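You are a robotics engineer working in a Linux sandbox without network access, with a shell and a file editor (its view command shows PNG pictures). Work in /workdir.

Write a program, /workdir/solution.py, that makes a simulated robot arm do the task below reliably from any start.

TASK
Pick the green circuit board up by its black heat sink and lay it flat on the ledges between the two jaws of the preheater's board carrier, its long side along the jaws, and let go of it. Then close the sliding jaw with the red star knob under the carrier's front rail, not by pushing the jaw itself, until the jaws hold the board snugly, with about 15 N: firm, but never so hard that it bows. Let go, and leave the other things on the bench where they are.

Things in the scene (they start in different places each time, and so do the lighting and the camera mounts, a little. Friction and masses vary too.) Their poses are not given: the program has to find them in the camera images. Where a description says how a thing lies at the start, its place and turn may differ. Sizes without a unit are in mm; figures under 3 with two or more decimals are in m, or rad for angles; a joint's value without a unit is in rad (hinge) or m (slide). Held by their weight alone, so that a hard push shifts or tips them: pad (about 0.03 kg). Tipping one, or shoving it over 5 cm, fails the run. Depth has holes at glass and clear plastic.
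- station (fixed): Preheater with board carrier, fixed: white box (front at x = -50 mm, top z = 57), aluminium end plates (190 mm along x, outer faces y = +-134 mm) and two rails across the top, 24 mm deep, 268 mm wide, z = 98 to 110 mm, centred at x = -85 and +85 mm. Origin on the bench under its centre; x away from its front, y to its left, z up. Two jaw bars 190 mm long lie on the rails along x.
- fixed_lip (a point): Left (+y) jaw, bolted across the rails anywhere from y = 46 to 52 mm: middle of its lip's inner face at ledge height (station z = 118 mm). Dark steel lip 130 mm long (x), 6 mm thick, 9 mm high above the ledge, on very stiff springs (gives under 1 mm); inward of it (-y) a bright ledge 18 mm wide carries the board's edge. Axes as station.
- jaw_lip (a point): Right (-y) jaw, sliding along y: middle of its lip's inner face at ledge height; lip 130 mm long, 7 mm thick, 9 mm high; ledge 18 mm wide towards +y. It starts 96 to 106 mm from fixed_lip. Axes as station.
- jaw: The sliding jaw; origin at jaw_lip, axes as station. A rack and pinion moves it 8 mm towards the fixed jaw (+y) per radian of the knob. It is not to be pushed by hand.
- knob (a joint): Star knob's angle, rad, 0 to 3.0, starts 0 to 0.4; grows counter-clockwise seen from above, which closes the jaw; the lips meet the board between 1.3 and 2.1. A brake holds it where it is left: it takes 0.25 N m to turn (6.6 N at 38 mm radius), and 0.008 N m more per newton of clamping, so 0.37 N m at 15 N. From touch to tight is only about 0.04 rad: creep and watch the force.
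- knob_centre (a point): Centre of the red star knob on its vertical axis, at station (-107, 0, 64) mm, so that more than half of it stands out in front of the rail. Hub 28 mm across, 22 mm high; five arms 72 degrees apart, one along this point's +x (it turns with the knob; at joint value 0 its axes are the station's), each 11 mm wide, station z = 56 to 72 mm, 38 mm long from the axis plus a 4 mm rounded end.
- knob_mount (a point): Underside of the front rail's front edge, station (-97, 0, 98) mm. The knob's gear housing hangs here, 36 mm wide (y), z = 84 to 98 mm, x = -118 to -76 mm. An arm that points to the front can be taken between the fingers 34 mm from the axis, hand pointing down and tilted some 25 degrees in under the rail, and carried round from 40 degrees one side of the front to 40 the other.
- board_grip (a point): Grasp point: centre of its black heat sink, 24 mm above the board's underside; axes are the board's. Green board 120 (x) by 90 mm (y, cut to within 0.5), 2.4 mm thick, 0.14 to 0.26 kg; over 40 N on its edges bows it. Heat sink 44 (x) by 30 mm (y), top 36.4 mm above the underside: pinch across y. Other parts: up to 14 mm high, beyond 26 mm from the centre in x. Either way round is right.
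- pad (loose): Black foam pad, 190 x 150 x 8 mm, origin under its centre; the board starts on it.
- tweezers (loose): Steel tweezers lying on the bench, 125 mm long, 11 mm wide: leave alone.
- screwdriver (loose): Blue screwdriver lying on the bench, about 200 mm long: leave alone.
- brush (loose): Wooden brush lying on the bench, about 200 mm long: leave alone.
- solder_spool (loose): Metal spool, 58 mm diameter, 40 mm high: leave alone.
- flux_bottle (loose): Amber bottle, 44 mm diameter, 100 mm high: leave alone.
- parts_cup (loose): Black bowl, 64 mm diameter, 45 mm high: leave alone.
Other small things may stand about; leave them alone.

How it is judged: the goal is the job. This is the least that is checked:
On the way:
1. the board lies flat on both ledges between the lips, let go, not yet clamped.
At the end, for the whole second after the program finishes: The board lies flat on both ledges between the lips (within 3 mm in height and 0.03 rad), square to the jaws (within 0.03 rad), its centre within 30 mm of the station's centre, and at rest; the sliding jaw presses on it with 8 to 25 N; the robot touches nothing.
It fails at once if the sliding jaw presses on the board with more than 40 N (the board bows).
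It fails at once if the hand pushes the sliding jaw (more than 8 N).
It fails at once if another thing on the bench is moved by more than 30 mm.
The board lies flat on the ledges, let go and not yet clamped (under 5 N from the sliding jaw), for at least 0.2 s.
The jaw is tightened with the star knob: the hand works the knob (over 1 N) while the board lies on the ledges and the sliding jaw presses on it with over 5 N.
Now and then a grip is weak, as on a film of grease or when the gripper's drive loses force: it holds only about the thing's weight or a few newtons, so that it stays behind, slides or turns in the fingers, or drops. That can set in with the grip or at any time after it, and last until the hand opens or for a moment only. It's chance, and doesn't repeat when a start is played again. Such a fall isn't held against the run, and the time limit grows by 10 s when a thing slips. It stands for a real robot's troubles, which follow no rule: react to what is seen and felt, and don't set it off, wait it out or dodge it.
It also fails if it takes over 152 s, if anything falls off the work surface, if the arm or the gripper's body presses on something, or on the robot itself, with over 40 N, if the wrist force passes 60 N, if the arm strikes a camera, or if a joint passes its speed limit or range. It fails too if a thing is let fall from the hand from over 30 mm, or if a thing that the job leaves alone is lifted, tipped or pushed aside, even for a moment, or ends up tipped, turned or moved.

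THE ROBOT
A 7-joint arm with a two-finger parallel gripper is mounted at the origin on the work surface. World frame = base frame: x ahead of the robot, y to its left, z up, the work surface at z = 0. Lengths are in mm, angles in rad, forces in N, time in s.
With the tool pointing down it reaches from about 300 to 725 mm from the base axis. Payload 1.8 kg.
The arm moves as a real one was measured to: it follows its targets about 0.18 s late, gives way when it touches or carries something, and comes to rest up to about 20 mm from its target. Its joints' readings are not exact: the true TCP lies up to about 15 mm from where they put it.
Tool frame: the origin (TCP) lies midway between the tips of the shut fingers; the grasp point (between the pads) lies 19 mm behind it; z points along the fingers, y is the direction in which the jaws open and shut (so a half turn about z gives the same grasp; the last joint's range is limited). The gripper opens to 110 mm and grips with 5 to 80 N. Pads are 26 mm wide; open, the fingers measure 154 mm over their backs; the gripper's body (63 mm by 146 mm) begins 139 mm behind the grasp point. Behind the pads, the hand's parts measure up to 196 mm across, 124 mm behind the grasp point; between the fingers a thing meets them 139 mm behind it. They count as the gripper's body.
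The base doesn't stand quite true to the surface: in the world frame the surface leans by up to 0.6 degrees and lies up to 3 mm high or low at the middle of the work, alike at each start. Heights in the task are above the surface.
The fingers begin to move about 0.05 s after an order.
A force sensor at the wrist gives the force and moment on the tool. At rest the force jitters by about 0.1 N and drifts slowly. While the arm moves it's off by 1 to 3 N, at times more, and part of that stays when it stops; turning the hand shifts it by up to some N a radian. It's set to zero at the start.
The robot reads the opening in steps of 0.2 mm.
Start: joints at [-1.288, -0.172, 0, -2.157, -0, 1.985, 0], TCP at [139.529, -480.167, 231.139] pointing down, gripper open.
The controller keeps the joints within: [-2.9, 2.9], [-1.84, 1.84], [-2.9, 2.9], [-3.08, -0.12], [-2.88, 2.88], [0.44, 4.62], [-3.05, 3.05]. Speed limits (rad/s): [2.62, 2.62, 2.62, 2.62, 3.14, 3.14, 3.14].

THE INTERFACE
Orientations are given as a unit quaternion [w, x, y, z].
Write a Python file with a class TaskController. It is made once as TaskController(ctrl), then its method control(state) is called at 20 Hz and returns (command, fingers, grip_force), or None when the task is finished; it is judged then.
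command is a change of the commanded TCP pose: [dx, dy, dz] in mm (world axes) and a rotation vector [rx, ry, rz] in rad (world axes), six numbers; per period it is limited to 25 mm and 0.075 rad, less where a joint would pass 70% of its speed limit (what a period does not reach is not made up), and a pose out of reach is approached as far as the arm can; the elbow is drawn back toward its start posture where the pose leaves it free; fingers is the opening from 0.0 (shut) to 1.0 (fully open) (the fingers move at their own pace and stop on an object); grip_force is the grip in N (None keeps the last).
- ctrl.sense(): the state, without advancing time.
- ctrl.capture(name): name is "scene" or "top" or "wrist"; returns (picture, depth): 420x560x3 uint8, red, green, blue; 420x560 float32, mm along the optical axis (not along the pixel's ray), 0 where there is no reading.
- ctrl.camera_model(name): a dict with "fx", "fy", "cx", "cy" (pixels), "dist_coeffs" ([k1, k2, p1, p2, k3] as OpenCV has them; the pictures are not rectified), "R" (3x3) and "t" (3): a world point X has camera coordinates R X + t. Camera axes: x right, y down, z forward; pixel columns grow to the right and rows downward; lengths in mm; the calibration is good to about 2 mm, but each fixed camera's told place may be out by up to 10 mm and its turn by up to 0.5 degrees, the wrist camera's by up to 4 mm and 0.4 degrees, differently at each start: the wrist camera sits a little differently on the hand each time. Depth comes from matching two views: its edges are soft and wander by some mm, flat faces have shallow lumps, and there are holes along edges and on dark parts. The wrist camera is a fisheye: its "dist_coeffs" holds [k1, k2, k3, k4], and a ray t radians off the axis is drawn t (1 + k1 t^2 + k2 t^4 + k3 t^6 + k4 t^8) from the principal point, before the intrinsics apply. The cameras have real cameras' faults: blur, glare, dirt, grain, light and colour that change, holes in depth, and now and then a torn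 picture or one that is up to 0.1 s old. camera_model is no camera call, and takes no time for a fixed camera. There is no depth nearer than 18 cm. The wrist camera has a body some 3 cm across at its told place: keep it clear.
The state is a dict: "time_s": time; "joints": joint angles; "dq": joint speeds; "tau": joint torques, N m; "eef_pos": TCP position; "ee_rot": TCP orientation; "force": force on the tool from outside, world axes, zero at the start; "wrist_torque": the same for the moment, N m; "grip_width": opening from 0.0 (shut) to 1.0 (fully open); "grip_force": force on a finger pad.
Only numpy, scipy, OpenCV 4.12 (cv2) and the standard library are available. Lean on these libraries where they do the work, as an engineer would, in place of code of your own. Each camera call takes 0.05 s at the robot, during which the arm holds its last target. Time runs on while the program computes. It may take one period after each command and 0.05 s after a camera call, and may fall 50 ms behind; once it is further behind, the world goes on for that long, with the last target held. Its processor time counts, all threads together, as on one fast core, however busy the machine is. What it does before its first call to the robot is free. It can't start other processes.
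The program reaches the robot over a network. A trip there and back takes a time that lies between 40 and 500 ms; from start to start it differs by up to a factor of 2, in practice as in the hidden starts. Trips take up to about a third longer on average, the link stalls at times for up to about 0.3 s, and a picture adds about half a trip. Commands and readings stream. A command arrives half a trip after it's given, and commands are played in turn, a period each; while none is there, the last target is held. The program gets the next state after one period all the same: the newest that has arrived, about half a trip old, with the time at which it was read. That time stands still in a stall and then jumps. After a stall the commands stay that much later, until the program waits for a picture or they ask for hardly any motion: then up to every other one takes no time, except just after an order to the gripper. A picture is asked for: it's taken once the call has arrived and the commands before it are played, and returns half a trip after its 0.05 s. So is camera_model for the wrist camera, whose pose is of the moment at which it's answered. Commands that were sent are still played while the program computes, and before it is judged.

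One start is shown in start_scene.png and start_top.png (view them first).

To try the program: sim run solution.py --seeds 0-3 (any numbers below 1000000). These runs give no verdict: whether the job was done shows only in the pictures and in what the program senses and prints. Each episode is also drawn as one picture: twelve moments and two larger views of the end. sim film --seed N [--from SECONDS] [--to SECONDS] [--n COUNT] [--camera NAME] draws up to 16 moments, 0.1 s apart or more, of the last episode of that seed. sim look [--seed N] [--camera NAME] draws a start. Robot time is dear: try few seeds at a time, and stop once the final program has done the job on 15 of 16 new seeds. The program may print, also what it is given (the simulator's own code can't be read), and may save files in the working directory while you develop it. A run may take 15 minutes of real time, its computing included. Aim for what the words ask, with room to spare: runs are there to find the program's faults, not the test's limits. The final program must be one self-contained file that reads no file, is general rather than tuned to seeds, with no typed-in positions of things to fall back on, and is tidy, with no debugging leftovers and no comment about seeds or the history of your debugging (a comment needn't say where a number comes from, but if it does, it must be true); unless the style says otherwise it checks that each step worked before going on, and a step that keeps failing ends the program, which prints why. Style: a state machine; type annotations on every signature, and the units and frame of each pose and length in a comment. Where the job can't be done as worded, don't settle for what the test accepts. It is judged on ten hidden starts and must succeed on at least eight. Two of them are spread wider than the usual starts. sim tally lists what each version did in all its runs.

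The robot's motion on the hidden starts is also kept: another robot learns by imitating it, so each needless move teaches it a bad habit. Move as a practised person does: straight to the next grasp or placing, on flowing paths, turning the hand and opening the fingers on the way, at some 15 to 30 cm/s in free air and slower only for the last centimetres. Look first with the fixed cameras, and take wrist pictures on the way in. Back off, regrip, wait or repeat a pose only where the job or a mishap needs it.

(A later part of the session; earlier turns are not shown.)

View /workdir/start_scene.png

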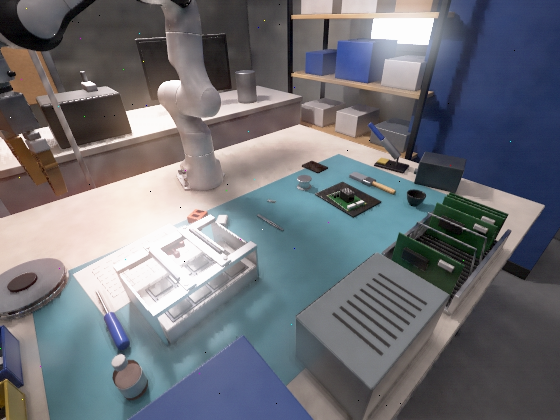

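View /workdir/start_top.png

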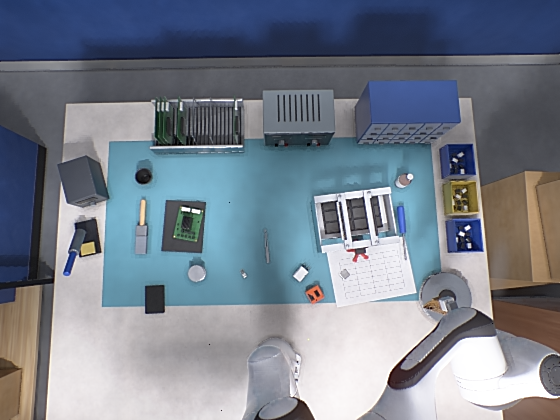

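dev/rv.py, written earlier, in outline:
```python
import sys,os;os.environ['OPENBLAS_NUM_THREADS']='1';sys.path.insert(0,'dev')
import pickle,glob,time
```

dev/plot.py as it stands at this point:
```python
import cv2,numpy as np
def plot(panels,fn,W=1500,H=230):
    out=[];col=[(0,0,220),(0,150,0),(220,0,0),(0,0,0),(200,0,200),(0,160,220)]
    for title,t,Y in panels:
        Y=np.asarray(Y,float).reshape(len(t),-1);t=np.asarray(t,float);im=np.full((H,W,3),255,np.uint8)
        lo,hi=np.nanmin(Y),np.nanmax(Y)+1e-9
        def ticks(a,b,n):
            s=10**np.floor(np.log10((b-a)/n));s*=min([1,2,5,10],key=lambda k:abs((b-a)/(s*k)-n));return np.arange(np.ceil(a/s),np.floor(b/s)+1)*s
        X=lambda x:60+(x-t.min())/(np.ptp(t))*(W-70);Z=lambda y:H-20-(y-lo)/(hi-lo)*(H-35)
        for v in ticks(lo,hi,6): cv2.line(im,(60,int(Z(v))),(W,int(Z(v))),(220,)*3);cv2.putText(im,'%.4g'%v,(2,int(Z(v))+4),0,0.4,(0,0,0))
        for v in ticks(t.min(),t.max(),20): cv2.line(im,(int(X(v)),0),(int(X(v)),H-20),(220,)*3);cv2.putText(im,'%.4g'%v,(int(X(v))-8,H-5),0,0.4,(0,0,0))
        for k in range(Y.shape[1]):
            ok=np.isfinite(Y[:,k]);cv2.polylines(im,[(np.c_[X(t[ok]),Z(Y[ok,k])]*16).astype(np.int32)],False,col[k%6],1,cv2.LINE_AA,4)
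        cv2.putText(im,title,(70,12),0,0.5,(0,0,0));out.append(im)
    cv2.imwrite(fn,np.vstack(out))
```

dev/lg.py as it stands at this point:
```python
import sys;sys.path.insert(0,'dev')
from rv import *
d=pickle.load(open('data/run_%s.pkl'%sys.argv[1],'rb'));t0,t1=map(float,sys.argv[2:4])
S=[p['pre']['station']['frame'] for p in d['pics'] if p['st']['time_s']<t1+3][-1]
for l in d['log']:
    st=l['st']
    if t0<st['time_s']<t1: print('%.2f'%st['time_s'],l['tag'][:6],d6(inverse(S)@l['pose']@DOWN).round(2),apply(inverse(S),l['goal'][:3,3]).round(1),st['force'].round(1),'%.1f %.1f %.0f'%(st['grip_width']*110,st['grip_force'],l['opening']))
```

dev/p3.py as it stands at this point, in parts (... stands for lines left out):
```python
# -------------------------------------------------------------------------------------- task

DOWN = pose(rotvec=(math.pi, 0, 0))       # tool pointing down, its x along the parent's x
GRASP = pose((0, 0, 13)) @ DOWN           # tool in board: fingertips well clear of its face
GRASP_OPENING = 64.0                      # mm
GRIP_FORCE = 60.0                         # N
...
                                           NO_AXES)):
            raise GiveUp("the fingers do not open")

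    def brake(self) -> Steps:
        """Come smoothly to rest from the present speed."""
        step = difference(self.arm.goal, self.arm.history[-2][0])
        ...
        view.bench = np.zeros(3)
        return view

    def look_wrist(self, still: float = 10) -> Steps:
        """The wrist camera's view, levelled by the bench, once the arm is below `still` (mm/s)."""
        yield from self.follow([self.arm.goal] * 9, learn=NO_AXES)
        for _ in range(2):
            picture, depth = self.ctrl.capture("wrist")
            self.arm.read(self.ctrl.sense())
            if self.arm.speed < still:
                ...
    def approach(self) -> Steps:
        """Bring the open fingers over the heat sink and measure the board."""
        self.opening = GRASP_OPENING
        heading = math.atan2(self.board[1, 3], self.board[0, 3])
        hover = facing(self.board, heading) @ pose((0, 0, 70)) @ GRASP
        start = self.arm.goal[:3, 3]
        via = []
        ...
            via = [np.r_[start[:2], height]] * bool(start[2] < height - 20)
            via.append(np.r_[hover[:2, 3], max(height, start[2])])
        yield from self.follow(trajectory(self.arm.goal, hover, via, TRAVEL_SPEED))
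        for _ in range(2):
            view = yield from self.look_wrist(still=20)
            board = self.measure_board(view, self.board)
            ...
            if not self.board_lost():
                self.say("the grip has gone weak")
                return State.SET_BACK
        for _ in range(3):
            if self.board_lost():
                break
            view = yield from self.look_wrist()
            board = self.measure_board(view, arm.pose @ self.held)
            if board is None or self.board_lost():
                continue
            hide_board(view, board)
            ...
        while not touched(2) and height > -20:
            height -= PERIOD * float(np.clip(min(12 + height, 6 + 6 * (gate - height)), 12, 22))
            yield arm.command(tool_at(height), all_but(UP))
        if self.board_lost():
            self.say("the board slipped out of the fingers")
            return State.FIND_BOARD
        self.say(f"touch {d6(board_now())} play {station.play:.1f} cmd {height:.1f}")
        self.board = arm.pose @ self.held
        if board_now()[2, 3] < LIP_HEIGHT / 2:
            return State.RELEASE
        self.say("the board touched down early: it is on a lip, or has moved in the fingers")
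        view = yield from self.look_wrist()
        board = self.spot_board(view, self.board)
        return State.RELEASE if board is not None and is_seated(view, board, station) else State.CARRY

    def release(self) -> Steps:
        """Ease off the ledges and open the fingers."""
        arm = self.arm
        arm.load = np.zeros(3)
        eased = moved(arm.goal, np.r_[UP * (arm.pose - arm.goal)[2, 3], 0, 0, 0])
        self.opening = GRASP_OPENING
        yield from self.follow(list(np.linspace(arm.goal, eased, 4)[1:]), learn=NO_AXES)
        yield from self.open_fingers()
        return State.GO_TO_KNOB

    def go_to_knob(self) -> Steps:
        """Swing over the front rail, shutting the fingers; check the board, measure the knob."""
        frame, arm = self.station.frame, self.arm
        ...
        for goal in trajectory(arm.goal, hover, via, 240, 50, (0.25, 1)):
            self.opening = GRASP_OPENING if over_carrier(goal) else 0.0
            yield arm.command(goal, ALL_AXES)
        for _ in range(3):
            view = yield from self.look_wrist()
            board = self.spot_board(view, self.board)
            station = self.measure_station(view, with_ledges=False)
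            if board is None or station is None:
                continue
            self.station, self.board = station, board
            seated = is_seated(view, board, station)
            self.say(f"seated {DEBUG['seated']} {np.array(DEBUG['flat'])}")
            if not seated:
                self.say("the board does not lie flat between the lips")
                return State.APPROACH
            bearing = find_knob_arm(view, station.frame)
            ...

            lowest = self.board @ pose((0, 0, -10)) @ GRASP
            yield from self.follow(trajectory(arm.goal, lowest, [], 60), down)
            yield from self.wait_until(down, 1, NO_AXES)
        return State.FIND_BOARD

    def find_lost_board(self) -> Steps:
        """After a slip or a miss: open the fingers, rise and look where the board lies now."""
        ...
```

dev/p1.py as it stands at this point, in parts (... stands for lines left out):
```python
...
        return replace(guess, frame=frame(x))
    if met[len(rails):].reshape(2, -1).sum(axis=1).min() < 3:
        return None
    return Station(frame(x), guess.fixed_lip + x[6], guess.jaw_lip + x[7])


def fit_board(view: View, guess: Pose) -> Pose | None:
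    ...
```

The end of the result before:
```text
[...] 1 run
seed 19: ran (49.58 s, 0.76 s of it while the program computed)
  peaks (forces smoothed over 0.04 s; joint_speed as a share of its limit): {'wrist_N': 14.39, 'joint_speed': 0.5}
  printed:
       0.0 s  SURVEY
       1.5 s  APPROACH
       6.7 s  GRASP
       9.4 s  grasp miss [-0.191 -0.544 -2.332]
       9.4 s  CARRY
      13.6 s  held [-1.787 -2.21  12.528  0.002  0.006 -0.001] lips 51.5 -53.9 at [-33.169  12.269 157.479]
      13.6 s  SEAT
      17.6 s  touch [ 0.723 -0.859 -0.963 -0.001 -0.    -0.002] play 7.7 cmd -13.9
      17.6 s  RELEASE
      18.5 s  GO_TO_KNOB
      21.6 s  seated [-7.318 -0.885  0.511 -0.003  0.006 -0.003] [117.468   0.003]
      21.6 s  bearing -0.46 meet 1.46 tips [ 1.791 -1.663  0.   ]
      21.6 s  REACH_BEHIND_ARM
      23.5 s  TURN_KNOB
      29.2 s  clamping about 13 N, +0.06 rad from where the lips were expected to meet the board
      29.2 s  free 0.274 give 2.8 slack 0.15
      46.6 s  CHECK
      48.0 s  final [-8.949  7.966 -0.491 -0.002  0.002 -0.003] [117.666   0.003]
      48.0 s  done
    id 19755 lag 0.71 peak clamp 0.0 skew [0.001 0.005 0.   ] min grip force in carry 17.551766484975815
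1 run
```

```bash
cd /workdir; cat > dev/rp.py <<'E'
import sys;sys.path.insert(0,'dev')
from rv import *;from plot import plot
d=pickle.load(open('data/run_19755.pkl','rb'));tr=[(l['st']['time_s'],l['trace']) for l in d['log'] if l['trace']]
t=np.array([a for a,b in tr]);T=np.array([b for a,b in tr]);m=T[:,0]>1.36
plot([('torque t',t,T[:,2]),('bearing t',t[m],T[m,0]),('torque vs bearing',T[m,0],ndimage.uniform_filter1d(T[:,2],3)[m])],'pics/b.png',H=400)
E
python3 dev/rp.py; python3 dev/lg.py 20932 36.5 39.6 | awk 'NR%2==0'; python3 dev/lg.py 20932 9 16 | awk 'NR%4==0'
```

View /workdir/pics/b.png

```text
36.57 SEAT [-43.87   1.31 167.34  -0.    -0.01   0.03] [-27.3  -1.9 160.2] [ 0.2 -0.3 -2.2] 27.6 60.0 0
36.63 SEAT [-43.83   1.33 167.36  -0.    -0.01   0.03] [-22.2  -2.  156.8] [ 0.1 -0.4 -2. ] 27.6 60.0 0
36.77 SEAT [-43.01   1.18 167.88  -0.    -0.01   0.03] [-17.   -2.  153.2] [-0.2 -0.6 -2.1] 27.6 60.0 0
36.83 SEAT [-42.28   0.93 168.11  -0.    -0.02   0.02] [-12.   -2.1 149.9] [-0.1 -0.5 -2.4] 27.6 60.0 0
36.93 SEAT [-40.34   0.37 168.03  -0.    -0.01   0.02] [ -8.   -2.1 147.1] [-0.2 -0.4 -2.1] 27.6 60.0 0
37.06 SEAT [-35.52  -0.74 166.14  -0.01  -0.01   0.01] [ -5.1  -2.2 145.2] [ 0.1 -0.7 -1.5] 27.6 60.0 0
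37.17 SEAT [-30.95  -1.29 162.69  -0.01  -0.01   0.01] [ -3.6  -2.2 144.1] [-0.2 -0.2 -1.8] 27.6 60.0 0
37.26 SEAT [-26.7   -0.72 159.13  -0.01  -0.     0.01] [ -3.   -2.2 143.8] [ 0.3 -1.  -2.1] 27.6 60.0 0
37.33 SEAT [-23.02  -0.16 156.14  -0.01  -0.     0.01] [ -3.   -2.2 143.7] [ 0.1 -0.8 -2.3] 27.6 60.0 0
37.47 SEAT [-16.43   0.23 151.06  -0.01   0.     0.01] [ -3.   -2.2 143.7] [ 0.4 -0.4 -2.1] 27.6 60.0 0
37.55 SEAT [-12.31   0.17 148.18  -0.01   0.     0.01] [ -3.   -2.2 143.7] [ 0.  -0.3 -2.3] 27.6 60.0 0
37.65 SEAT [ -7.93  -0.15 145.14  -0.01   0.01   0.01] [ -3.   -2.2 143.1] [ 0.1 -0.4 -2.5] 27.6 60.0 0
37.77 SEAT [ -3.99  -0.68 142.3   -0.01   0.01   0.01] [ -3.   -2.2 141.9] [ 0.3 -0.7 -2.5] 27.6 60.0 0
37.88 SEAT [ -2.09  -1.09 141.1   -0.01   0.01   0.01] [ -3.   -2.2 139.9] [-0.1 -0.3 -2.5] 27.6 60.0 0
37.89 SEAT [ -1.87  -1.15 141.    -0.01   0.01   0.01] [ -3.   -2.2 137.7] [-0.3 -0.3 -2.6] 27.6 60.0 0
37.99 SEAT [ -1.74  -1.13 140.85  -0.01   0.01   0.01] [ -3.   -2.2 135.6] [ 0.2 -0.4 -2.5] 27.6 60.0 0
38.16 SEAT [ -4.19   0.01 141.93  -0.     0.02   0.  ] [ -3.   -2.2 133.6] [ 0.2 -0.3 -2.4] 27.6 60.0 0
38.26 SEAT [ -3.79  -0.07 143.08  -0.     0.02   0.01] [ -3.   -2.2 132.7] [ 0.6 -0.5  0. ] 33.1 0.0 0
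38.36 SEAT [ -2.35  -0.69 144.52  -0.     0.02   0.01] [ -3.   -2.2 132.7] [ 0.1 -0.7  0.4] 33.8 0.0 0
38.44 SEAT [ -2.22  -0.88 144.63  -0.     0.02   0.  ] [ -3.   -2.2 132.7] [ 0.1 -0.2 -0.1] 34.1 0.0 0
38.58 SEAT [ -2.11  -1.34 144.04  -0.     0.02   0.  ] [ -3.   -2.2 132.7] [-0.3  0.5  2.9] 26.9 59.8 0
38.60 SEAT [ -1.98  -1.4  144.05  -0.     0.01   0.  ] [ -3.   -2.2 132.7] [-0.5 -0.   3.2] 26.9 59.8 0
9.23 CARRY [  9.48 613.4   19.84  -0.01  -0.     0.28] [  9.  614.   40.1] [ 0.6 -0.3 -0.9] 27.6 59.9 0
9.40 CARRY [  9.48 613.41  19.86  -0.01  -0.     0.28] [  8.9 612.7  83.1] [ 0.4 -0.4 -0.9] 27.6 59.9 0
9.63 CARRY [  9.7  613.55  20.6   -0.01  -0.     0.28] [  8.7 610.2 112.6] [ 0.1 -0.4 -2.4] 29.4 5.0 0
9.82 SET_BA [ 10.08 613.77  26.11  -0.01  -0.01   0.28] [  8.7 610.  114.8] [ 0.4  0.  -3.9] 29.4 5.0 0
10.00 SET_BA [  9.25 612.93  49.91  -0.01   0.     0.28] [  8.7 610.  114.8] [ 0.8 -0.1 -3. ] 29.4 5.0 0
10.23 SET_BA [ 10.94 611.96 104.31  -0.01   0.     0.28] [  8.7 610.  114.8] [ 0.6 -0.6 -0.7] 29.4 5.0 0
10.42 SET_BA [ 10.78 610.9  124.9   -0.01  -0.01   0.28] [  8.7 610.1 114.5] [-0.3 -0.9 -0.4] 29.4 5.0 0
10.62 SET_BA [ 10.12 610.64 123.02  -0.01  -0.     0.28] [  8.7 610.2 111. ] [ 0.4 -0.1 -2.5] 29.4 5.0 0
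10.82 SET_BA [  9.84 610.2  121.56  -0.01  -0.     0.28] [  8.8 610.5 102. ] [ 0.4 -0.2 -2.3] 29.4 5.0 0
11.03 SET_BA [  9.62 609.66 121.03  -0.01   0.     0.28] [  8.8 611.   90.6] [ 0.7 -0.3 -2. ] 29.4 5.0 0
11.21 SET_BA [  9.23 609.61 116.46  -0.01  -0.     0.28] [  8.8 611.4  79.1] [ 0.5 -0.3 -1.6] 29.4 5.0 0
11.43 SET_BA [  8.7  609.62 104.31  -0.01  -0.     0.28] [  8.9 611.8  67.6] [ 0.2 -0.3 -1.7] 29.4 5.0 0
11.63 SET_BA [  8.78 609.96  91.61  -0.01  -0.     0.28] [  8.9 612.2  56.1] [ 0.2  0.1 -1.6] 29.4 5.0 0
11.77 SET_BA [  8.77 610.21  83.36  -0.01  -0.     0.28] [  9.  612.7  44.6] [ 0.6  0.1 -1.9] 29.4 5.0 0
12.01 SET_BA [  8.67 610.74  69.75  -0.01  -0.     0.28] [  9.  613.1  33.1] [ 0.1 -0.2 -2. ] 29.4 5.0 0
12.22 SET_BA [  8.6  611.21  58.21  -0.01  -0.     0.28] [  9.  613.5  21.9] [ 0.1 -0.4 -2.5] 29.4 5.0 0
12.41 SET_BA [  8.56 611.62  47.14  -0.01  -0.     0.28] [  9.1 613.8  14.1] [-0.5  0.1 -2.5] 29.4 5.0 0
12.62 SET_BA [  8.52 612.07  34.61  -0.01  -0.     0.28] [  9.1 613.9  11.8] [ 0.1 -0.5 -2.4] 29.4 5.0 0
12.82 SET_BA [  8.49 612.51  23.19  -0.01  -0.     0.28] [  9.1 613.9  11.7] [ 0.5 -0.8 -2.7] 29.4 5.0 0
13.00 FIND_B [  9.21 613.19  19.15  -0.01  -0.     0.28] [  9.1 613.9  11.7] [-0.7 -0.9  3.7] 29.4 5.0 64
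13.21 FIND_B [  9.59 613.48  19.12  -0.01  -0.01   0.28] [  9.1 613.9  11.7] [-0.7 -0.9  3.5] 29.4 5.0 64
13.36 FIND_B [  9.67 613.55  19.15  -0.01  -0.01   0.28] [  9.1 613.9  11.7] [-0.3 -0.9  3.4] 29.4 5.0 64
13.63 FIND_B [  9.01 613.7   13.6   -0.01  -0.     0.28] [  9.1 613.9  14.8] [ 0.1 -0.3  0. ] 62.2 0.0 64
13.80 FIND_B [  8.41 613.48   7.74  -0.01  -0.     0.28] [  9.1 613.9  29. ] [ 0.1 -0.5  2.2] 64.0 1.6 64
14.00 FIND_B [  8.65 613.59   7.83  -0.01  -0.     0.28] [  9.1 613.9  52.7] [-0.2 -0.6  1.6] 64.0 1.0 64
14.23 FIND_B [  8.92 613.76   8.09  -0.01  -0.     0.28] [  9.1 613.9  76.5] [-0.2 -1.   0.5] 64.0 0.3 64
14.43 FIND_B [  9.77 614.32  13.7   -0.01  -0.     0.28] [  9.1 613.9  90.7] [-0.1 -0.5 -0.6] 64.0 0.0 64
14.61 FIND_B [  9.53 614.23  32.41  -0.01   0.     0.28] [  9.1 613.9  93.7] [-0.2  0.4 -0.6] 64.0 0.0 64
14.83 FIND_B [  9.7  614.78  65.68  -0.01   0.     0.28] [  9.1 613.9  93.7] [0.  0.  0.8] 64.0 0.0 64
15.04 FIND_B [  9.37 614.91  88.14  -0.01   0.     0.28] [  9.1 613.9  93.7] [ 0.1 -1.2  0.4] 64.0 0.0 64
```

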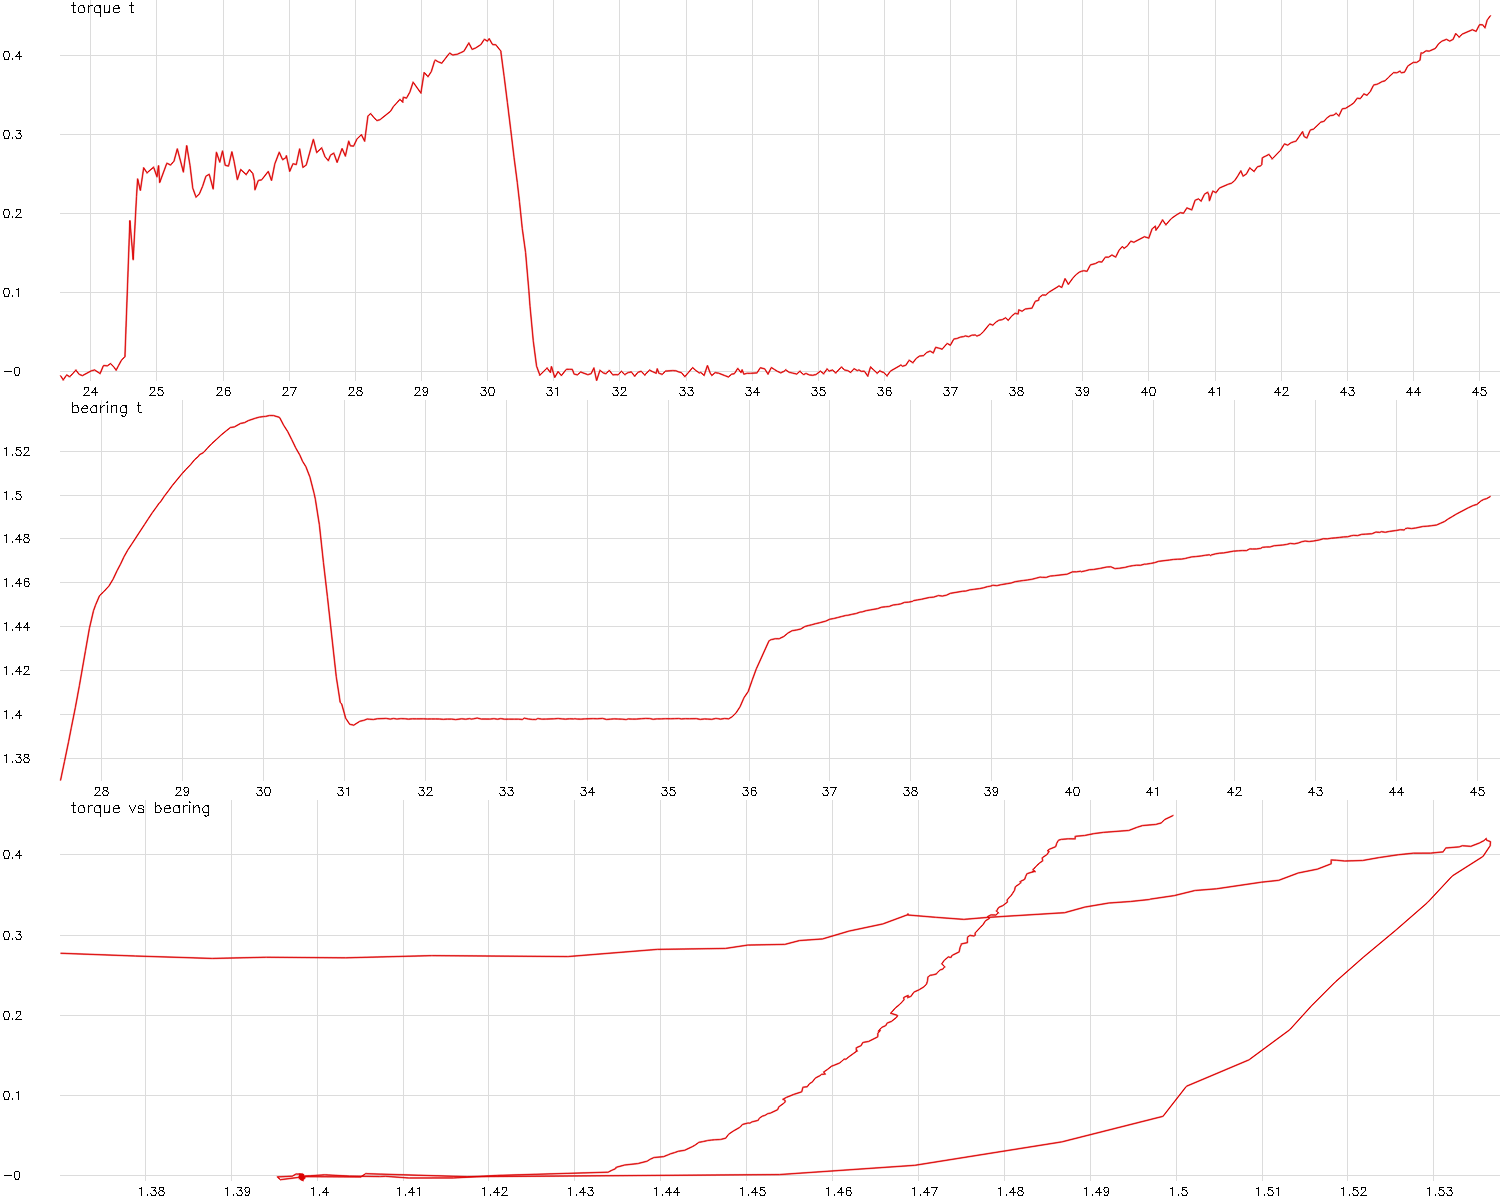

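```bash
cd /workdir; python3 - <<'E'
import re
def sub(s,a,b):
    assert a in s,a
    return s.replace(a,b)
s=open('dev/p1.py').read()+open('dev/p2.py').read()+open('dev/p3.py').read()
s=sub(s,'''            seated = is_seated(view, board, station)
            self.say(f"seated {DEBUG['seated']} {np.array(DEBUG['flat'])}")
            if not seated:
''','''            if not is_seated(view, board, station):
                if self.meeting is not None:
                    raise GiveUp("the board has left its seat, and the jaw is partly closed")
''')
s='\n'.join(l for l in s.split('\n') if not re.search(r'DEBUG|self\.trace|self\.gauge = |say\(f"(retake|grasp miss|held|touch|bearing|free) ',l))
s=sub(s,"pose((0, 0, 13)) @ DOWN ","pose((0, 0, 14)) @ DOWN ")
s=sub(s,'''        heading = math.atan2(self.board[1, 3], self.board[0, 3])
        hover = facing(self.board, heading) @''','''        hover = facing(self.board, 0) @''')
s=sub(s,'''    def look_wrist(self, still: float = 10) -> Steps:
        """The wrist camera's view, levelled by the bench, once the arm is below `still` (mm/s)."""
''','''    def look_wrist(self, again: bool = False, still: float = 10) -> Steps:
        """The wrist camera's view, levelled by the bench, once the arm is below `still` (mm/s).

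        Looking `again` is done from a little aside, in case glare spoilt the last picture.
        """
        if again:
            aside = pose((-15, 0, 12)) @ self.arm.goal
            yield from self.follow(trajectory(self.arm.goal, aside, [], 100))
''')
s=sub(s,'''        for _ in range(2):
            view = yield from self.look_wrist(still=20)''','''        for attempt in range(3):
            view = yield from self.look_wrist(again=attempt > 0, still=20)''')
s=sub(s,'''        for _ in range(3):
            if self.board_lost():
                break
            view = yield from self.look_wrist()''','''        for attempt in range(4):
            if self.board_lost():
                break
            view = yield from self.look_wrist(again=attempt > 0)''')
s=sub(s,'''        for _ in range(3):
            view = yield from self.look_wrist()
            board = self.spot_board(view, self.board)
            station''','''        for attempt in range(4):
            view = yield from self.look_wrist(again=attempt > 0)
            board = self.spot_board(view, self.board)
            station''')
s=sub(s,'''        for _ in range(3):
            view = yield from self.look_wrist()
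            board = self.spot_board(view, self.board)
            if board is not None and is_seated(view, board, self.station):''','''        for attempt in range(3):
            view = yield from self.look_wrist(again=attempt > 0, still=20)
            board = self.spot_board(view, self.board)
            if board is not None and lies_flat(view, board):''')
s=sub(s,'''    return Station(frame(x), guess.fixed_lip + x[6], guess.jaw_lip + x[7])
''','''    station = Station(frame(x), guess.fixed_lip + x[6], guess.jaw_lip + x[7])
    plausible = abs(station.fixed_lip - FIXED_LIP_Y) < 5 and 2 < station.play < 9
    return station if plausible else None
''')
s=sub(s,'''        if self.board_lost():
            self.say("the board slipped out of the fingers")
            return State.FIND_BOARD
        self.board = arm.pose @ self.held
''','''        self.board = arm.pose @ self.held
        if self.board_lost():
            self.say("the board slipped out of the fingers")
            return State.FIND_BOARD
''')
a=s.index('    def release(');b=s.index('    def go_to_knob')
s=s[:a]+'''    def release(self) -> Steps:
        """Leave the board lying on the ledges."""
        yield from self.let_go()
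        return State.GO_TO_KNOB

'''+s[b:]
s=sub(s,'''    def brake(''','''    def let_go(self) -> Steps:
        """Stop pressing down the board that has been set down, and open the fingers."""
        arm = self.arm
        arm.load = np.zeros(3)
        self.opening = GRASP_OPENING
        eased = pose(UP * (arm.pose - arm.goal)[2, 3]) @ arm.goal
        yield from self.follow(list(np.linspace(arm.goal, eased, 4)[1:]), learn=NO_AXES)
        yield from self.open_fingers()

    def brake(''')
s=sub(s,'''            yield from self.wait_until(down, 1, NO_AXES)
''','''            yield from self.wait_until(down, 1, NO_AXES)
            yield from self.let_go()
''')
open('solution.py','w').write(s)
E
cat -n solution.py | sed -n '330,1100p'
```

```text
   330	    jaw_lip: float = JAW_LIP_Y       # mm, station y
   331	
   332	    @property
   333	    def middle(self) -> float:
   334	        """Midway between the lips (mm, station y)."""
   335	        return (self.fixed_lip + self.jaw_lip) / 2
   336	
   337	    @property
   338	    def play(self) -> float:
   339	        """Room (mm) on each side of a board that lies midway between the lips."""
   340	        return (self.fixed_lip - self.jaw_lip) / 2 - BOARD_HALF_WIDTH
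   341	
   342	
   343	def fit_station(view: View, guess: Station, with_ledges: bool) -> Station | None:
   344	    """The station's exact pose from its rails' edges; `with_ledges`, the lips' places too."""
   345	    eye = apply(inverse(guess.frame), view.camera[:3, 3])
   346	    rails = []
   347	    for side in (-1, 1):
   348	        for x, outward in ((side * RAIL_OUTER_X, side), (side * RAIL_INNER_X, -side)):
   349	            if (eye[0] - x) * outward < 0:    # an edge whose flank is out of sight is sharp
   350	                rails += [pieces((x, y0, RAIL_TOP), (x, y1, RAIL_TOP), (-outward, 0, 0), 4)
   351	                          for y0, y1 in ((-124, -78), (-22, 22), (78, 124))]
   352	        for y in (-RAIL_END_Y, RAIL_END_Y):
   353	            rails.append(pieces((side * (RAIL_INNER_X + 3), y, RAIL_TOP),
   354	                                (side * (RAIL_OUTER_X - 3), y, RAIL_TOP), (0, -np.sign(y), 0), 3))
   355	    ledges = [pieces((-70, y, LEDGE_Z - 2), (70, y, LEDGE_Z - 2), (0, np.sign(y), 0), 14)
   356	              for y in (guess.fixed_lip - LEDGE_WIDTH, guess.jaw_lip + LEDGE_WIDTH)]
   357	    rails = np.concatenate(rails)
   358	    pivot = pose((0, 0, LEDGE_Z))
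   359	
   360	    def frame(x: Array) -> Pose:
   361	        return guess.frame @ pivot @ pose(x[:3], x[3:6]) @ inverse(pivot)
   362	
   363	    def model(x: Array) -> Array:
   364	        shifted = [ledge + (0, shift, 0) for ledge, shift in zip(ledges, x[6:])]
   365	        return apply(frame(x), np.concatenate([rails, *shifted]))
   366	
   367	    spread = np.array([5, 5, 4, 0.006, 0.006, 0.03] + [4, 4] * with_ledges)
   368	    x, met = fit_edges(view, view.metal, model, spread, (7, 4, 2.5))
   369	    if met[:len(rails)].sum() < 14:
   370	        return None
   371	    if not with_ledges:
   372	        return replace(guess, frame=frame(x))
   373	    if met[len(rails):].reshape(2, -1).sum(axis=1).min() < 3:
   374	        return None
   375	    station = Station(frame(x), guess.fixed_lip + x[6], guess.jaw_lip + x[7])
   376	    plausible = abs(station.fixed_lip - FIXED_LIP_Y) < 5 and 2 < station.play < 9
   377	    return station if plausible else None
   378	
   379	
   380	def fit_board(view: View, guess: Pose) -> Pose | None:
   381	    """The board's exact pose (world) from its outline and the depth of its green face."""
   382	    corners = np.array([(1, 1), (1, -1), (-1, -1), (-1, 1), (1, 1)])
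   383	    corners = np.c_[corners * (BOARD_HALF_LENGTH, BOARD_HALF_WIDTH), [BOARD_THICKNESS] * 5]
   384	    outline = np.concatenate([pieces(a, b, -(a + b) * (0.01, 0.01, 0), 12)[1:-1]
   385	                              for a, b in zip(corners, corners[1:])])
   386	    local = apply(inverse(guess), view.points[(view.green_share > 0.1) & (view.hidden == 0)])
   387	    face = local[(np.abs(local) < (BOARD_HALF_LENGTH - 4, BOARD_HALF_WIDTH - 4, 20)).all(axis=1)]
   388	    if len(face) < 200:
   389	        return None
   390	    face = face[::len(face) // 200]
   391	
   392	    def model(x: Array) -> Array:
   393	        return apply(guess @ pose(x[:3], x[3:]), outline)
   394	
   395	    def off_face(x: Array) -> Array:
   396	        """Depth may be off as a whole by more than it is lumpy, so its mean counts for little."""
   397	        height = apply(inverse(pose(x[:3], x[3:])), face)[:, 2] - BOARD_THICKNESS
   398	        return np.r_[softened(height - np.median(height), 3) / 3, np.median(height) / 3]
   399	
   400	    spread = np.array([6, 6, 6, 0.06, 0.06, 0.08])
   401	    x, met = fit_edges(view, view.green, model, spread, (8, 4, 2.5), off_face)
   402	    if np.sort(met.reshape(4, -1).sum(axis=1))[1] < 3:    # three sides must be seen
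   403	        return None
   404	    return guess @ pose(x[:3], x[3:])
   405	
   406	
   407	def find_knob_arm(view: View, station: Pose) -> float | None:
   408	    """Bearing (rad, counter-clockwise from the station's front) of the arm to be pushed.
   409	
   410	    That is the arm with the most room ahead of it that the fingers can still get behind.
   411	    """
   412	    first = -0.75
   413	    bearings = first + np.arange(0, ARM_PITCH, 0.01)
   414	    along, aside = np.meshgrid(np.linspace(22, 39, 8), np.linspace(-6, 6, 7))
   415	    scores = np.zeros(len(bearings))
   416	    for arm in (-1, 0, 1):
   417	        angle = (bearings + arm * ARM_PITCH)[:, None]
   418	        x = KNOB_X - along.ravel() * np.cos(angle) + aside.ravel() * np.sin(angle)
   419	        y = -along.ravel() * np.sin(angle) - aside.ravel() * np.cos(angle)
   420	        pixels = view.project(apply(station, np.dstack([x, y, np.full_like(x, KNOB_TOP - 6)])))
   421	        scores += np.clip(sample(view.red_share, pixels) / 0.25, 0, 1).mean(axis=1)
   422	    if scores.max() - scores.min() < 0.6:
   423	        return None
   424	    excess = np.clip(scores - (scores.max() + scores.min()) / 2, 0, None)
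   425	    phase = np.angle(np.sum(excess * np.exp(5j * bearings))) / 5
   426	    return first + (phase - first) % ARM_PITCH
   427	
   428	
   429	def find_fingertips(view: View, tool: Pose) -> Array | None:
   430	    """Where the shut fingers' tips are seen (mm, tool frame): the error of the camera's mount."""
   431	    backs = np.concatenate([
   432	        pieces(*[(FINGER_HALF_WIDTH, side * FINGER_TAPER * z, -z) for z in (12, 52)],
   433	               (0, -side, 0), 6) for side in (-1, 1)])
   434	
   435	    def model(x: Array) -> Array:
   436	        return apply(tool, backs + (*x, 0))
   437	
   438	    x, met = fit_edges(view, view.amber, model, np.array([4.0, 4.0]), (6, 3))
   439	    return np.r_[x, 0] if met.reshape(2, -1).sum(axis=1).min() >= 3 else None
   440	
   441	
   442	def hide_hand(view: View, tool: Pose, opening: float) -> None:
   443	    """Rule out the pixels behind the fingers (`opening` in mm) and the hand; `tool` in world."""
   444	    margin = 4.0
   445	    width = FINGER_HALF_WIDTH + margin
   446	    for side in (-1, 1):
   447	        view.hide(apply(tool, [(x, side * (opening / 2 + y), -z) for x in (-width, width)
   448	                               for z in (0, 110) for y in (-margin, margin + FINGER_TAPER * z)]))
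   449	    view.hide(apply(tool, [(x, y, -155) for x in (-30, 35) for y in (-80, 80)]))
   450	
   451	
   452	def hide_board(view: View, board: Pose) -> None:
   453	    """Rule out the pixels behind the board (pose in world) and its parts."""
   454	    view.hide(apply(board, [(x * (BOARD_HALF_LENGTH + 2), y * (BOARD_HALF_WIDTH + 2), z)
   455	                            for x in (-1, 1) for y in (-1, 1) for z in (0, 4)]))
   456	
   457	
   458	def around(frame: Pose, reach: float, turn: float) -> Region:
   459	    """Region within `reach` (mm) and `turn` (rad) of a pose (world)."""
   460	    yaws = yaw_of(frame) + np.linspace(-turn, turn, 2 * max(3, round(turn / 0.08)) + 1)
   461	    return Region(frame[:2, 3], np.full(2, reach), yaws, 3.0 if reach < 100 else 4.0)
   462	
   463	
   464	def workspace(turn: float) -> Region:
   465	    """All of the bench that is within reach in front of the robot, and yaws to +-`turn` (rad)."""
   466	    return Region(np.array([500.0, 0]), np.array([250.0, 520]), np.arange(-turn, turn, 0.06), 5.0)
   467	
   468	
   469	def lies_flat(view: View, board: Pose) -> bool:
   470	    """Whether the board (pose in world, from a levelled view's depth) is level at ledge height."""
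   471	    return abs(board[2, 3] - view.bench[2] - LEDGE_Z) < 3.5 and tilt_of(board) < 0.03
   472	
   473	
   474	def is_seated(view: View, board: Pose, station: Station) -> bool:
   475	    """Whether the board (pose in world) lies flat on both ledges, between the lips."""
   476	    local = facing(inverse(station.frame) @ board, 0)
   477	    return (lies_flat(view, board) and abs(local[0, 3]) < 22 and abs(yaw_of(local)) < 0.2
   478	            and abs(local[1, 3] - station.middle) < station.play + 5)
   479	
   480	
   481	# ------------------------------------------------------------------------------------ motion
   482	
   483	UP = np.array([0, 0, 1.0])
   484	PERIOD = 0.05          # s
   485	SERVO_LAG = 0.2        # s from a target's arrival to the arm following it
   486	MM_AND_RAD = np.repeat([1000.0, 1.0], 3)    # scales a motion in m and rad
   487	
   488	# Each link's a (mm), d (mm) and alpha (rad), modified Denavit-Hartenberg.
   489	LINKS = [(0, 333, 0), (0, 0, -math.pi / 2), (0, 316, math.pi / 2), (82.5, 0, math.pi / 2),
   490	         (-82.5, 384, -math.pi / 2), (0, 0, math.pi / 2), (88, 0, math.pi / 2)]
   491	TOOL_LENGTH = 348.3          # mm from the last joint's frame to the TCP
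   492	JOINT_ZERO = np.array([9, 10.5, -1, 2.5, 27, -8, -3]) / 1000    # rad, calibrated: true less read
   493	JOINT_STIFFNESS = np.array([40.0, 30, 50, 25, 35, 25, 10])    # N m per rad
   494	HAND_STIFFNESS = np.repeat([400.0, 15.0], 3)                  # N per m; N m per rad
   495	SPRING_BEHIND_TCP = 241.0    # mm along the tool's axis to where HAND_STIFFNESS acts
   496	JOINT_FRICTION = np.array([0.76, 1.15, 0.7, 0.95, 0.85, 0.65, 0.5])    # N m
   497	JOINT_SAG = np.array([0, 0.69, 0, -0.58, 0, -0.35, 0])    # N m of gravity left to the springs
   498	HAND_SAG = 3.2               # N of the hand's weight left to the springs
   499	ELBOW_RETURN = np.array([0, 0, 0.65, 0, 0.4, 0, 0])    # per s: the controller's pull towards zero
   500	
   501	
   502	def rounded_path(corners: list[Array], radius: float) -> Array:
   503	    """Points (mm) along a polyline whose corners are cut off within `radius` (mm)."""
   504	    points = [corners[0]]
   505	    share = np.linspace(0, 1, 25)[:, None]
   506	    for index, corner in enumerate(corners[1:-1], 1):
   507	        ends = []
   508	        for other in (index - 1, index + 1):
   509	            leg = corners[other] - corner
   510	            most = 1.0 if other in (0, len(corners) - 1) else 0.5
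   511	            ends.append(corner + leg * min(most, radius / (np.linalg.norm(leg) + 1e-6)))
   512	        points.extend((1 - share) ** 2 * ends[0] + 2 * share * (1 - share) * corner
   513	                      + share ** 2 * ends[1])
   514	    return np.array([*points, corners[-1]])
   515	
   516	
   517	def trajectory(start: Pose, end: Pose, via: list[Array], speed: float, radius: float = 120,
   518	               turn_within: tuple[float, float] = (0, 1)) -> list[Pose]:
   519	    """A pose (world) per period, from rest to rest past the points `via` (mm), at `speed` (mm/s).
   520	
   521	    The hand turns during the share `turn_within` of the time.
   522	    """
   523	    path = rounded_path([start[:3, 3], *via, end[:3, 3]], radius)
   524	    travelled = np.r_[0, np.cumsum(np.linalg.norm(np.diff(path, axis=0), axis=1))]
   525	    turn = difference(end, start)[3:]
   526	    ramp = 0.6    # s to speed up, and again to slow down
   527	    duration = max(travelled[-1] / speed + ramp, 2 * ramp * min(1, math.sqrt(travelled[-1] / 40)),
   528	                   1.5 * np.linalg.norm(turn) / (turn_within[1] - turn_within[0]), 4 * PERIOD)
   529	    times = np.linspace(0, duration, math.ceil(duration / PERIOD) + 1)[1:]
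   530	    pace = np.sin(np.clip(np.minimum(times, duration + PERIOD - times) / ramp, 0, 1) * math.pi / 2)
   531	    done = np.cumsum(pace ** 2) / np.sum(pace ** 2)
   532	    positions = np.array([np.interp(done * travelled[-1], travelled, axis) for axis in path.T]).T
   533	    turned = np.interp(times / duration, turn_within, (0, 1))
   534	    return [moved(start, np.r_[position - start[:3, 3], turn * share ** 2 * (3 - 2 * share)])
   535	            for position, share in zip(positions, turned)]
   536	
   537	
   538	def kinematics(joints: Array) -> tuple[Pose, Array]:
   539	    """The TCP's pose (world), and its motion (m, rad; world) per rad of each joint (6x7)."""
   540	    frame, frames = np.eye(4), []
   541	    for (a, d, alpha), angle in zip(LINKS, joints):
   542	        frame = frame @ pose((a, 0, 0), (alpha, 0, 0)) @ pose((0, 0, d), (0, 0, angle))
   543	        frames.append(frame)
   544	    tcp = frame @ pose((0, 0, TOOL_LENGTH))
   545	    axes, origins = np.array(frames)[:, :3, 2], np.array(frames)[:, :3, 3]
   546	    return tcp, np.vstack([np.cross(axes, tcp[:3, 3] - origins).T / 1000, axes.T])
   547	
   548	
   549	class Arm:
   550	    """Makes the soft, late arm follow a goal.
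   551	
   552	    The arm acts as a spring between its target and the hand. The target sent leads the goal by
   553	    the stretch that gravity, the joints' friction and the expected load take, and by an offset
   554	    that is learnt from the miss that remains.
   555	    """
   556	
   557	    def __init__(self, state: dict[str, Any]) -> None:
   558	        self.skew = np.zeros(3)       # rad, world: the hand's turn beyond what the joints tell
   559	        self.offset = np.zeros(6)     # mm, rad; world
   560	        self.sliding = np.zeros(7)    # each joint's expected friction, -1 to 1
   561	        self.load = np.zeros(3)       # N, world: the force that the hand is to exert
   562	        self.lag = 0.6                # s from giving a goal to reading that the arm is there
   563	        self.running = 0              # periods since the arm last stood for a picture
   564	        self.read(state)
   565	        self.goal = self.pose         # TCP in world
   566	        self.target = self.reported   # TCP as the robot counts it
   567	        self.history = deque([(self.goal, self.offset)] * 40, maxlen=40)
   568	
   569	    def read(self, state: dict[str, Any]) -> None:
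   570	        self.state = state
   571	        turn = Rotation.from_quat(state["ee_rot"], scalar_first=True).as_rotvec()
   572	        self.reported = pose(state["eef_pos"], turn)         # TCP as the robot counts it
   573	        tcp, self.jacobian = kinematics(state["joints"] + JOINT_ZERO)
   574	        self.pose = moved(tcp, np.r_[0, 0, 0, self.skew])    # TCP in world
   575	        self.force = np.asarray(state["force"], float)       # N, world, on the tool
   576	        self.opening = state["grip_width"] * FULL_OPENING    # mm
   577	
   578	    @property
   579	    def speed(self) -> float:
   580	        """The TCP's speed (mm/s)."""
   581	        return 1000 * float(np.linalg.norm(self.jacobian[:3] @ self.state["dq"]))
   582	
   583	    def correct_skew(self, turn: Array) -> None:
   584	        """The arm is at rest, its hand turned by `turn` (rad, world) more than was thought."""
   585	        self.skew = self.skew + turn
< truncated lines 257-495 >
   825	        return True
   826	
   827	    def wait_until(self, ready: Callable[[], bool], timeout: float, learn: Array) -> Steps:
   828	        """Keep the goal until `ready`, for at most `timeout` (s); returns whether it was."""
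   829	        yield from self.follow([self.arm.goal] * round(timeout / PERIOD), ready, learn)
   830	        return ready()
   831	
   832	    def open_fingers(self) -> Steps:
   833	        self.opening = GRASP_OPENING
   834	        if not (yield from self.wait_until(lambda: self.arm.opening > 2 * SINK_HALF_WIDTH + 3, 2,
   835	                                           NO_AXES)):
   836	            raise GiveUp("the fingers do not open")
   837	
   838	    def let_go(self) -> Steps:
   839	        """Stop pressing down the board that has been set down, and open the fingers."""
   840	        arm = self.arm
   841	        arm.load = np.zeros(3)
   842	        self.opening = GRASP_OPENING
   843	        eased = pose(UP * (arm.pose - arm.goal)[2, 3]) @ arm.goal
   844	        yield from self.follow(list(np.linspace(arm.goal, eased, 4)[1:]), learn=NO_AXES)
   845	        yield from self.open_fingers()
   846	
   847	    def brake(self) -> Steps:
   848	        """Come smoothly to rest from the present speed."""
   849	        step = difference(self.arm.goal, self.arm.history[-2][0])
   850	        for share in np.linspace(1, 0, 7)[1:]:
   851	            yield self.arm.command(moved(self.arm.goal, step * share), NO_AXES)
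   852	
   853	    def look_fixed(self, name: str) -> View:
   854	        """A fixed camera's view, with z counted from the bench."""
   855	        model = self.ctrl.camera_model(name)
   856	        picture, depth = self.ctrl.capture(name)
   857	        view = View(picture, depth, Lens(model, depth.shape), camera_pose(model))
   858	        view.points[..., 2] = view.heights
   859	        view.bench = np.zeros(3)
   860	        return view
   861	
   862	    def look_wrist(self, again: bool = False, still: float = 10) -> Steps:
   863	        """The wrist camera's view, levelled by the bench, once the arm is below `still` (mm/s).
   864	
   865	        Looking `again` is done from a little aside, in case glare spoilt the last picture.
   866	        """
   867	        if again:
   868	            aside = pose((-15, 0, 12)) @ self.arm.goal
   869	            yield from self.follow(trajectory(self.arm.goal, aside, [], 100))
   870	        yield from self.follow([self.arm.goal] * 9, learn=NO_AXES)
   871	        for _ in range(2):
   872	            picture, depth = self.ctrl.capture("wrist")
   873	            self.arm.read(self.ctrl.sense())
   874	            if self.arm.speed < still:
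   875	                break
   876	        view = View(picture, depth, self.wrist_lens, self.arm.pose @ self.mount)
   877	        self.arm.correct_skew(view.level(self.arm.pose[:3, 3]))
   878	        hide_hand(view, self.arm.pose, self.arm.opening)
   879	        return view
   880	
   881	    def measure_station(self, view: View, with_ledges: bool) -> Station | None:
   882	        rough = find_station(view, around(self.station.frame, 45, 0.1))
   883	        if rough is None:
   884	            return None
   885	        return fit_station(view, replace(self.station, frame=rough), with_ledges)
   886	
   887	    def spot_board(self, view: View, expected: Pose) -> Pose | None:
   888	        """Rough pose (world) of the board near `expected` (world), though half hidden."""
   889	        return find_board(view, around(expected, 40, 0.25), tilted=True, least_score=0.04)
   890	
   891	    def measure_board(self, view: View, expected: Pose) -> Pose | None:
   892	        """Exact pose (world) of the board near `expected` (world), seen from above."""
   893	        rough = self.spot_board(view, expected)
   894	        return None if rough is None else fit_board(view, rough)
   895	
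   896	    def board_lost(self) -> bool:
   897	        return self.arm.opening < SINK_HALF_WIDTH
   898	
   899	    def grip_weak(self) -> bool:
   900	        return self.arm.state["grip_force"] < GRIP_FORCE / 5
   901	
   902	    # States
   903	
   904	    def survey(self) -> Steps:
   905	        """Find the station and the board with the fixed cameras; time the link."""
   906	        station = board = None
   907	        for name in ("top", "top", "scene"):
   908	            view = self.look_fixed(name)
   909	            station = find_station(view, workspace(1.0)) if station is None else station
   910	            board = find_board(view, workspace(math.pi / 2), False) if board is None else board
   911	            if station is not None and board is not None:
   912	                break
   913	        else:
   914	            raise GiveUp("cannot see the station" if station is None else "cannot see the board")
   915	        self.station, self.board = Station(station), board
   916	
   917	        asked = self.ctrl.sense()["time_s"]
   918	        model = self.ctrl.camera_model("wrist")
   919	        self.arm.read(self.ctrl.sense())
   920	        self.arm.lag = float(np.clip(self.arm.state["time_s"] - asked, 0.05, 0.7)) + SERVO_LAG
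   921	        self.mount = inverse(self.arm.reported) @ camera_pose(model)
   922	        self.wrist_lens = Lens(model, view.depth.shape)
   923	        yield from ()
   924	        return State.APPROACH
   925	
   926	    def approach(self) -> Steps:
   927	        """Bring the open fingers over the heat sink and measure the board."""
   928	        self.opening = GRASP_OPENING
   929	        hover = facing(self.board, 0) @ pose((0, 0, 70)) @ GRASP
   930	        start = self.arm.goal[:3, 3]
   931	        via = []
   932	        if np.linalg.norm(hover[:2, 3] - start[:2]) > 60:
   933	            height = max(CLEAR_HEIGHT, hover[2, 3])
   934	            via = [np.r_[start[:2], height]] * bool(start[2] < height - 20)
   935	            via.append(np.r_[hover[:2, 3], max(height, start[2])])
   936	        yield from self.follow(trajectory(self.arm.goal, hover, via, TRAVEL_SPEED))
   937	        for attempt in range(3):
   938	            view = yield from self.look_wrist(again=attempt > 0, still=20)
   939	            board = self.measure_board(view, self.board)
   940	            if board is not None:
   941	                self.board = facing(board, yaw_of(hover))
   942	                return State.GRASP
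   943	        self.say("the board is not where it was expected")
   944	        return State.FIND_BOARD
   945	
   946	    def grasp(self) -> Steps:
   947	        """Come down astride the heat sink and pinch it."""
   948	        if tilt_of(self.board) > 0.7:
   949	            raise GiveUp("the board lies too steeply to be picked up")
   950	        arm = self.arm
   951	        grasp = self.board @ GRASP
   952	        above = apply(self.board, (0, 0, SINK_TOP + 20))
   953	        via = [above] if arm.goal[2, 3] > above[2] else []
   954	        rest = arm.force
   955	
   956	        def bumped() -> bool:
   957	            return (arm.force - rest)[2] > 5
   958	
   959	        def arrived() -> bool:
   960	            miss = grasp[:3, :3].T @ difference(grasp, arm.pose)[:3]
   961	            return bumped() or bool((np.abs(miss) < (4, 3, 6)).all())
   962	
   963	        yield from self.follow(trajectory(arm.goal, grasp, via, 100, 20, (0, 0.7)), bumped)
   964	        yield from self.wait_until(arrived, 2.5, ALL_AXES)
   965	        if bumped():
   966	            self.say("the fingers met something on the way down")
   967	            return State.FIND_BOARD
   968	        self.opening = 0.0
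   969	        firm = yield from self.wait_until(
   970	            lambda: self.board_lost() or not self.grip_weak(), 1.5, NO_AXES)
   971	        if abs(arm.opening - 2 * SINK_HALF_WIDTH) > 5:
   972	            self.say(f"the fingers closed to {arm.opening:.0f} mm, not on the heat sink")
   973	            return State.FIND_BOARD
   974	        if not firm:
   975	            self.say("the grip is weak")
   976	            yield from self.open_fingers()
   977	            return State.GRASP
   978	        self.held = inverse(GRASP)
   979	        return State.CARRY
   980	
   981	    def carry(self) -> Steps:
   982	        """Bring the board over the jaws, and measure it and the lips in one picture."""
   983	        arm = self.arm
   984	        arm.load = BOARD_WEIGHT * UP
   985	        hover = self.station.frame @ pose(PLACE_HOVER) @ inverse(self.held)
   986	        start = arm.goal[:3, 3]
   987	        room = np.linalg.norm(start[:2] - self.station.frame[:2, 3]) - 230    # mm to rise in
   988	        path = trajectory(arm.goal, hover, [np.r_[start[:2], hover[2, 3]]], TRAVEL_SPEED,
   989	                          float(np.clip(room, 15, 110)), (0.2, 1))
   990	
   991	        def failing_early() -> bool:
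   992	            return self.grip_weak() and np.linalg.norm(arm.goal[:2, 3] - start[:2]) < 30
   993	
   994	        if not (yield from self.follow(path, lambda: self.board_lost() or failing_early())):
   995	            yield from self.brake()
   996	            if not self.board_lost():
   997	                self.say("the grip has gone weak")
   998	                return State.SET_BACK
   999	        for attempt in range(4):
  1000	            if self.board_lost():
  1001	                break
  1002	            view = yield from self.look_wrist(again=attempt > 0)
  1003	            board = self.measure_board(view, arm.pose @ self.held)
  1004	            if board is None or self.board_lost():
  1005	                continue
  1006	            hide_board(view, board)
  1007	            station = self.measure_station(view, with_ledges=True)
  1008	            if station is not None:
  1009	                self.station, self.lips_measured = station, True
  1010	                self.held = inverse(arm.pose) @ facing(board, yaw_of(station.frame))
  1011	                return State.SEAT
  1012	        if not self.board_lost():
  1013	            raise GiveUp("cannot make out the board and the jaws")
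  1014	        self.say("the board slipped out of the fingers")
  1015	        return State.FIND_BOARD
  1016	
  1017	    def seat(self) -> Steps:
  1018	        """Lower the board between the lips until the ledges bear it."""
  1019	        station, arm = self.station, self.arm
  1020	        seat = station.frame @ pose((-3, station.middle, LEDGE_Z))    # board in world
  1021	        rest = arm.force
  1022	
  1023	        def tool_at(height: float) -> Pose:
  1024	            """Tool in world, for the board `height` (mm) above its seat."""
  1025	            return seat @ pose((0, 0, height)) @ inverse(self.held)
  1026	
  1027	        def board_now() -> Pose:
  1028	            """The board's pose relative to its seat."""
  1029	            return inverse(seat) @ arm.pose @ self.held
  1030	
  1031	        def lined_up() -> bool:
  1032	            board = board_now()
  1033	            aside = abs(board[1, 3]) + BOARD_HALF_LENGTH * abs(yaw_of(board))
  1034	            return aside < 0.4 * station.play and abs(board[0, 3]) < 6 and board[2, 3] < gate + 8
  1035	
  1036	        def touched(force: float) -> bool:
  1037	            return (arm.force - rest)[2] > force or self.board_lost()
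  1038	
  1039	        height = gate = LIP_HEIGHT + 7    # mm
  1040	        yield from self.follow(trajectory(arm.goal, tool_at(gate), [], 70, turn_within=(0, 0.7)),
  1041	                               lambda: touched(4))
  1042	        yield from self.wait_until(lambda: lined_up() or touched(4), 4, ALL_AXES)
  1043	        while not touched(2) and height > -20:
  1044	            height -= PERIOD * float(np.clip(min(12 + height, 6 + 6 * (gate - height)), 12, 22))
  1045	            yield arm.command(tool_at(height), all_but(UP))
  1046	        self.board = arm.pose @ self.held
  1047	        if self.board_lost():
  1048	            self.say("the board slipped out of the fingers")
  1049	            return State.FIND_BOARD
  1050	        if board_now()[2, 3] < LIP_HEIGHT / 2:
  1051	            return State.RELEASE
  1052	        self.say("the board touched down early: it is on a lip, or has moved in the fingers")
  1053	        view = yield from self.look_wrist()
  1054	        board = self.spot_board(view, self.board)
  1055	        return State.RELEASE if board is not None and is_seated(view, board, station) else State.CARRY
  1056	
  1057	    def release(self) -> Steps:
  1058	        """Leave the board lying on the ledges."""
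  1059	        yield from self.let_go()
  1060	        return State.GO_TO_KNOB
  1061	
  1062	    def go_to_knob(self) -> Steps:
  1063	        """Swing over the front rail, shutting the fingers; check the board, measure the knob."""
  1064	        frame, arm = self.station.frame, self.arm
  1065	        hover = frame @ pose((-14, 4, 48)) @ push_pose(-0.4, KNOB_GAP)
  1066	
  1067	        def over_carrier(goal: Pose) -> bool:
  1068	            return apply(inverse(frame), goal[:3, 3])[0] > -RAIL_OUTER_X
  1069	
  1070	        height = max(frame[2, 3] + CLEAR_HEIGHT, arm.goal[2, 3])
  1071	        via = [np.r_[end[:2, 3], height] for end in (arm.goal, hover) if over_carrier(arm.goal)]
  1072	        for goal in trajectory(arm.goal, hover, via, 240, 50, (0.25, 1)):
  1073	            self.opening = GRASP_OPENING if over_carrier(goal) else 0.0
  1074	            yield arm.command(goal, ALL_AXES)
  1075	        for attempt in range(4):
  1076	            view = yield from self.look_wrist(again=attempt > 0)
  1077	            board = self.spot_board(view, self.board)
  1078	            station = self.measure_station(view, with_ledges=False)
  1079	            if board is None or station is None:
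  1080	                continue
  1081	            self.station, self.board = station, board
  1082	            if not is_seated(view, board, station):
  1083	                if self.meeting is not None:
  1084	                    raise GiveUp("the board has left its seat, and the jaw is partly closed")
  1085	                self.say("the board does not lie flat between the lips")
  1086	                return State.APPROACH
  1087	            bearing = find_knob_arm(view, station.frame)
  1088	            view.hidden[:] = 0
  1089	            tips = find_fingertips(view, arm.pose)
  1090	            if bearing is None or tips is None:
  1091	                continue
  1092	            if self.meeting is None:
  1093	                self.meeting = bearing + 2 * station.play / JAW_PER_RAD
  1094	            else:    # a further try, which may take another arm
  1095	                self.meeting -= ARM_PITCH * round((self.bearing - bearing) / ARM_PITCH)
  1096	            self.bearing = bearing
  1097	            self.knob_frame = pose(-arm.pose[:3, :3] @ tips) @ station.frame
  1098	            return State.REACH_BEHIND_ARM
  1099	        raise GiveUp("cannot make out the board and the knob")
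  1100
```

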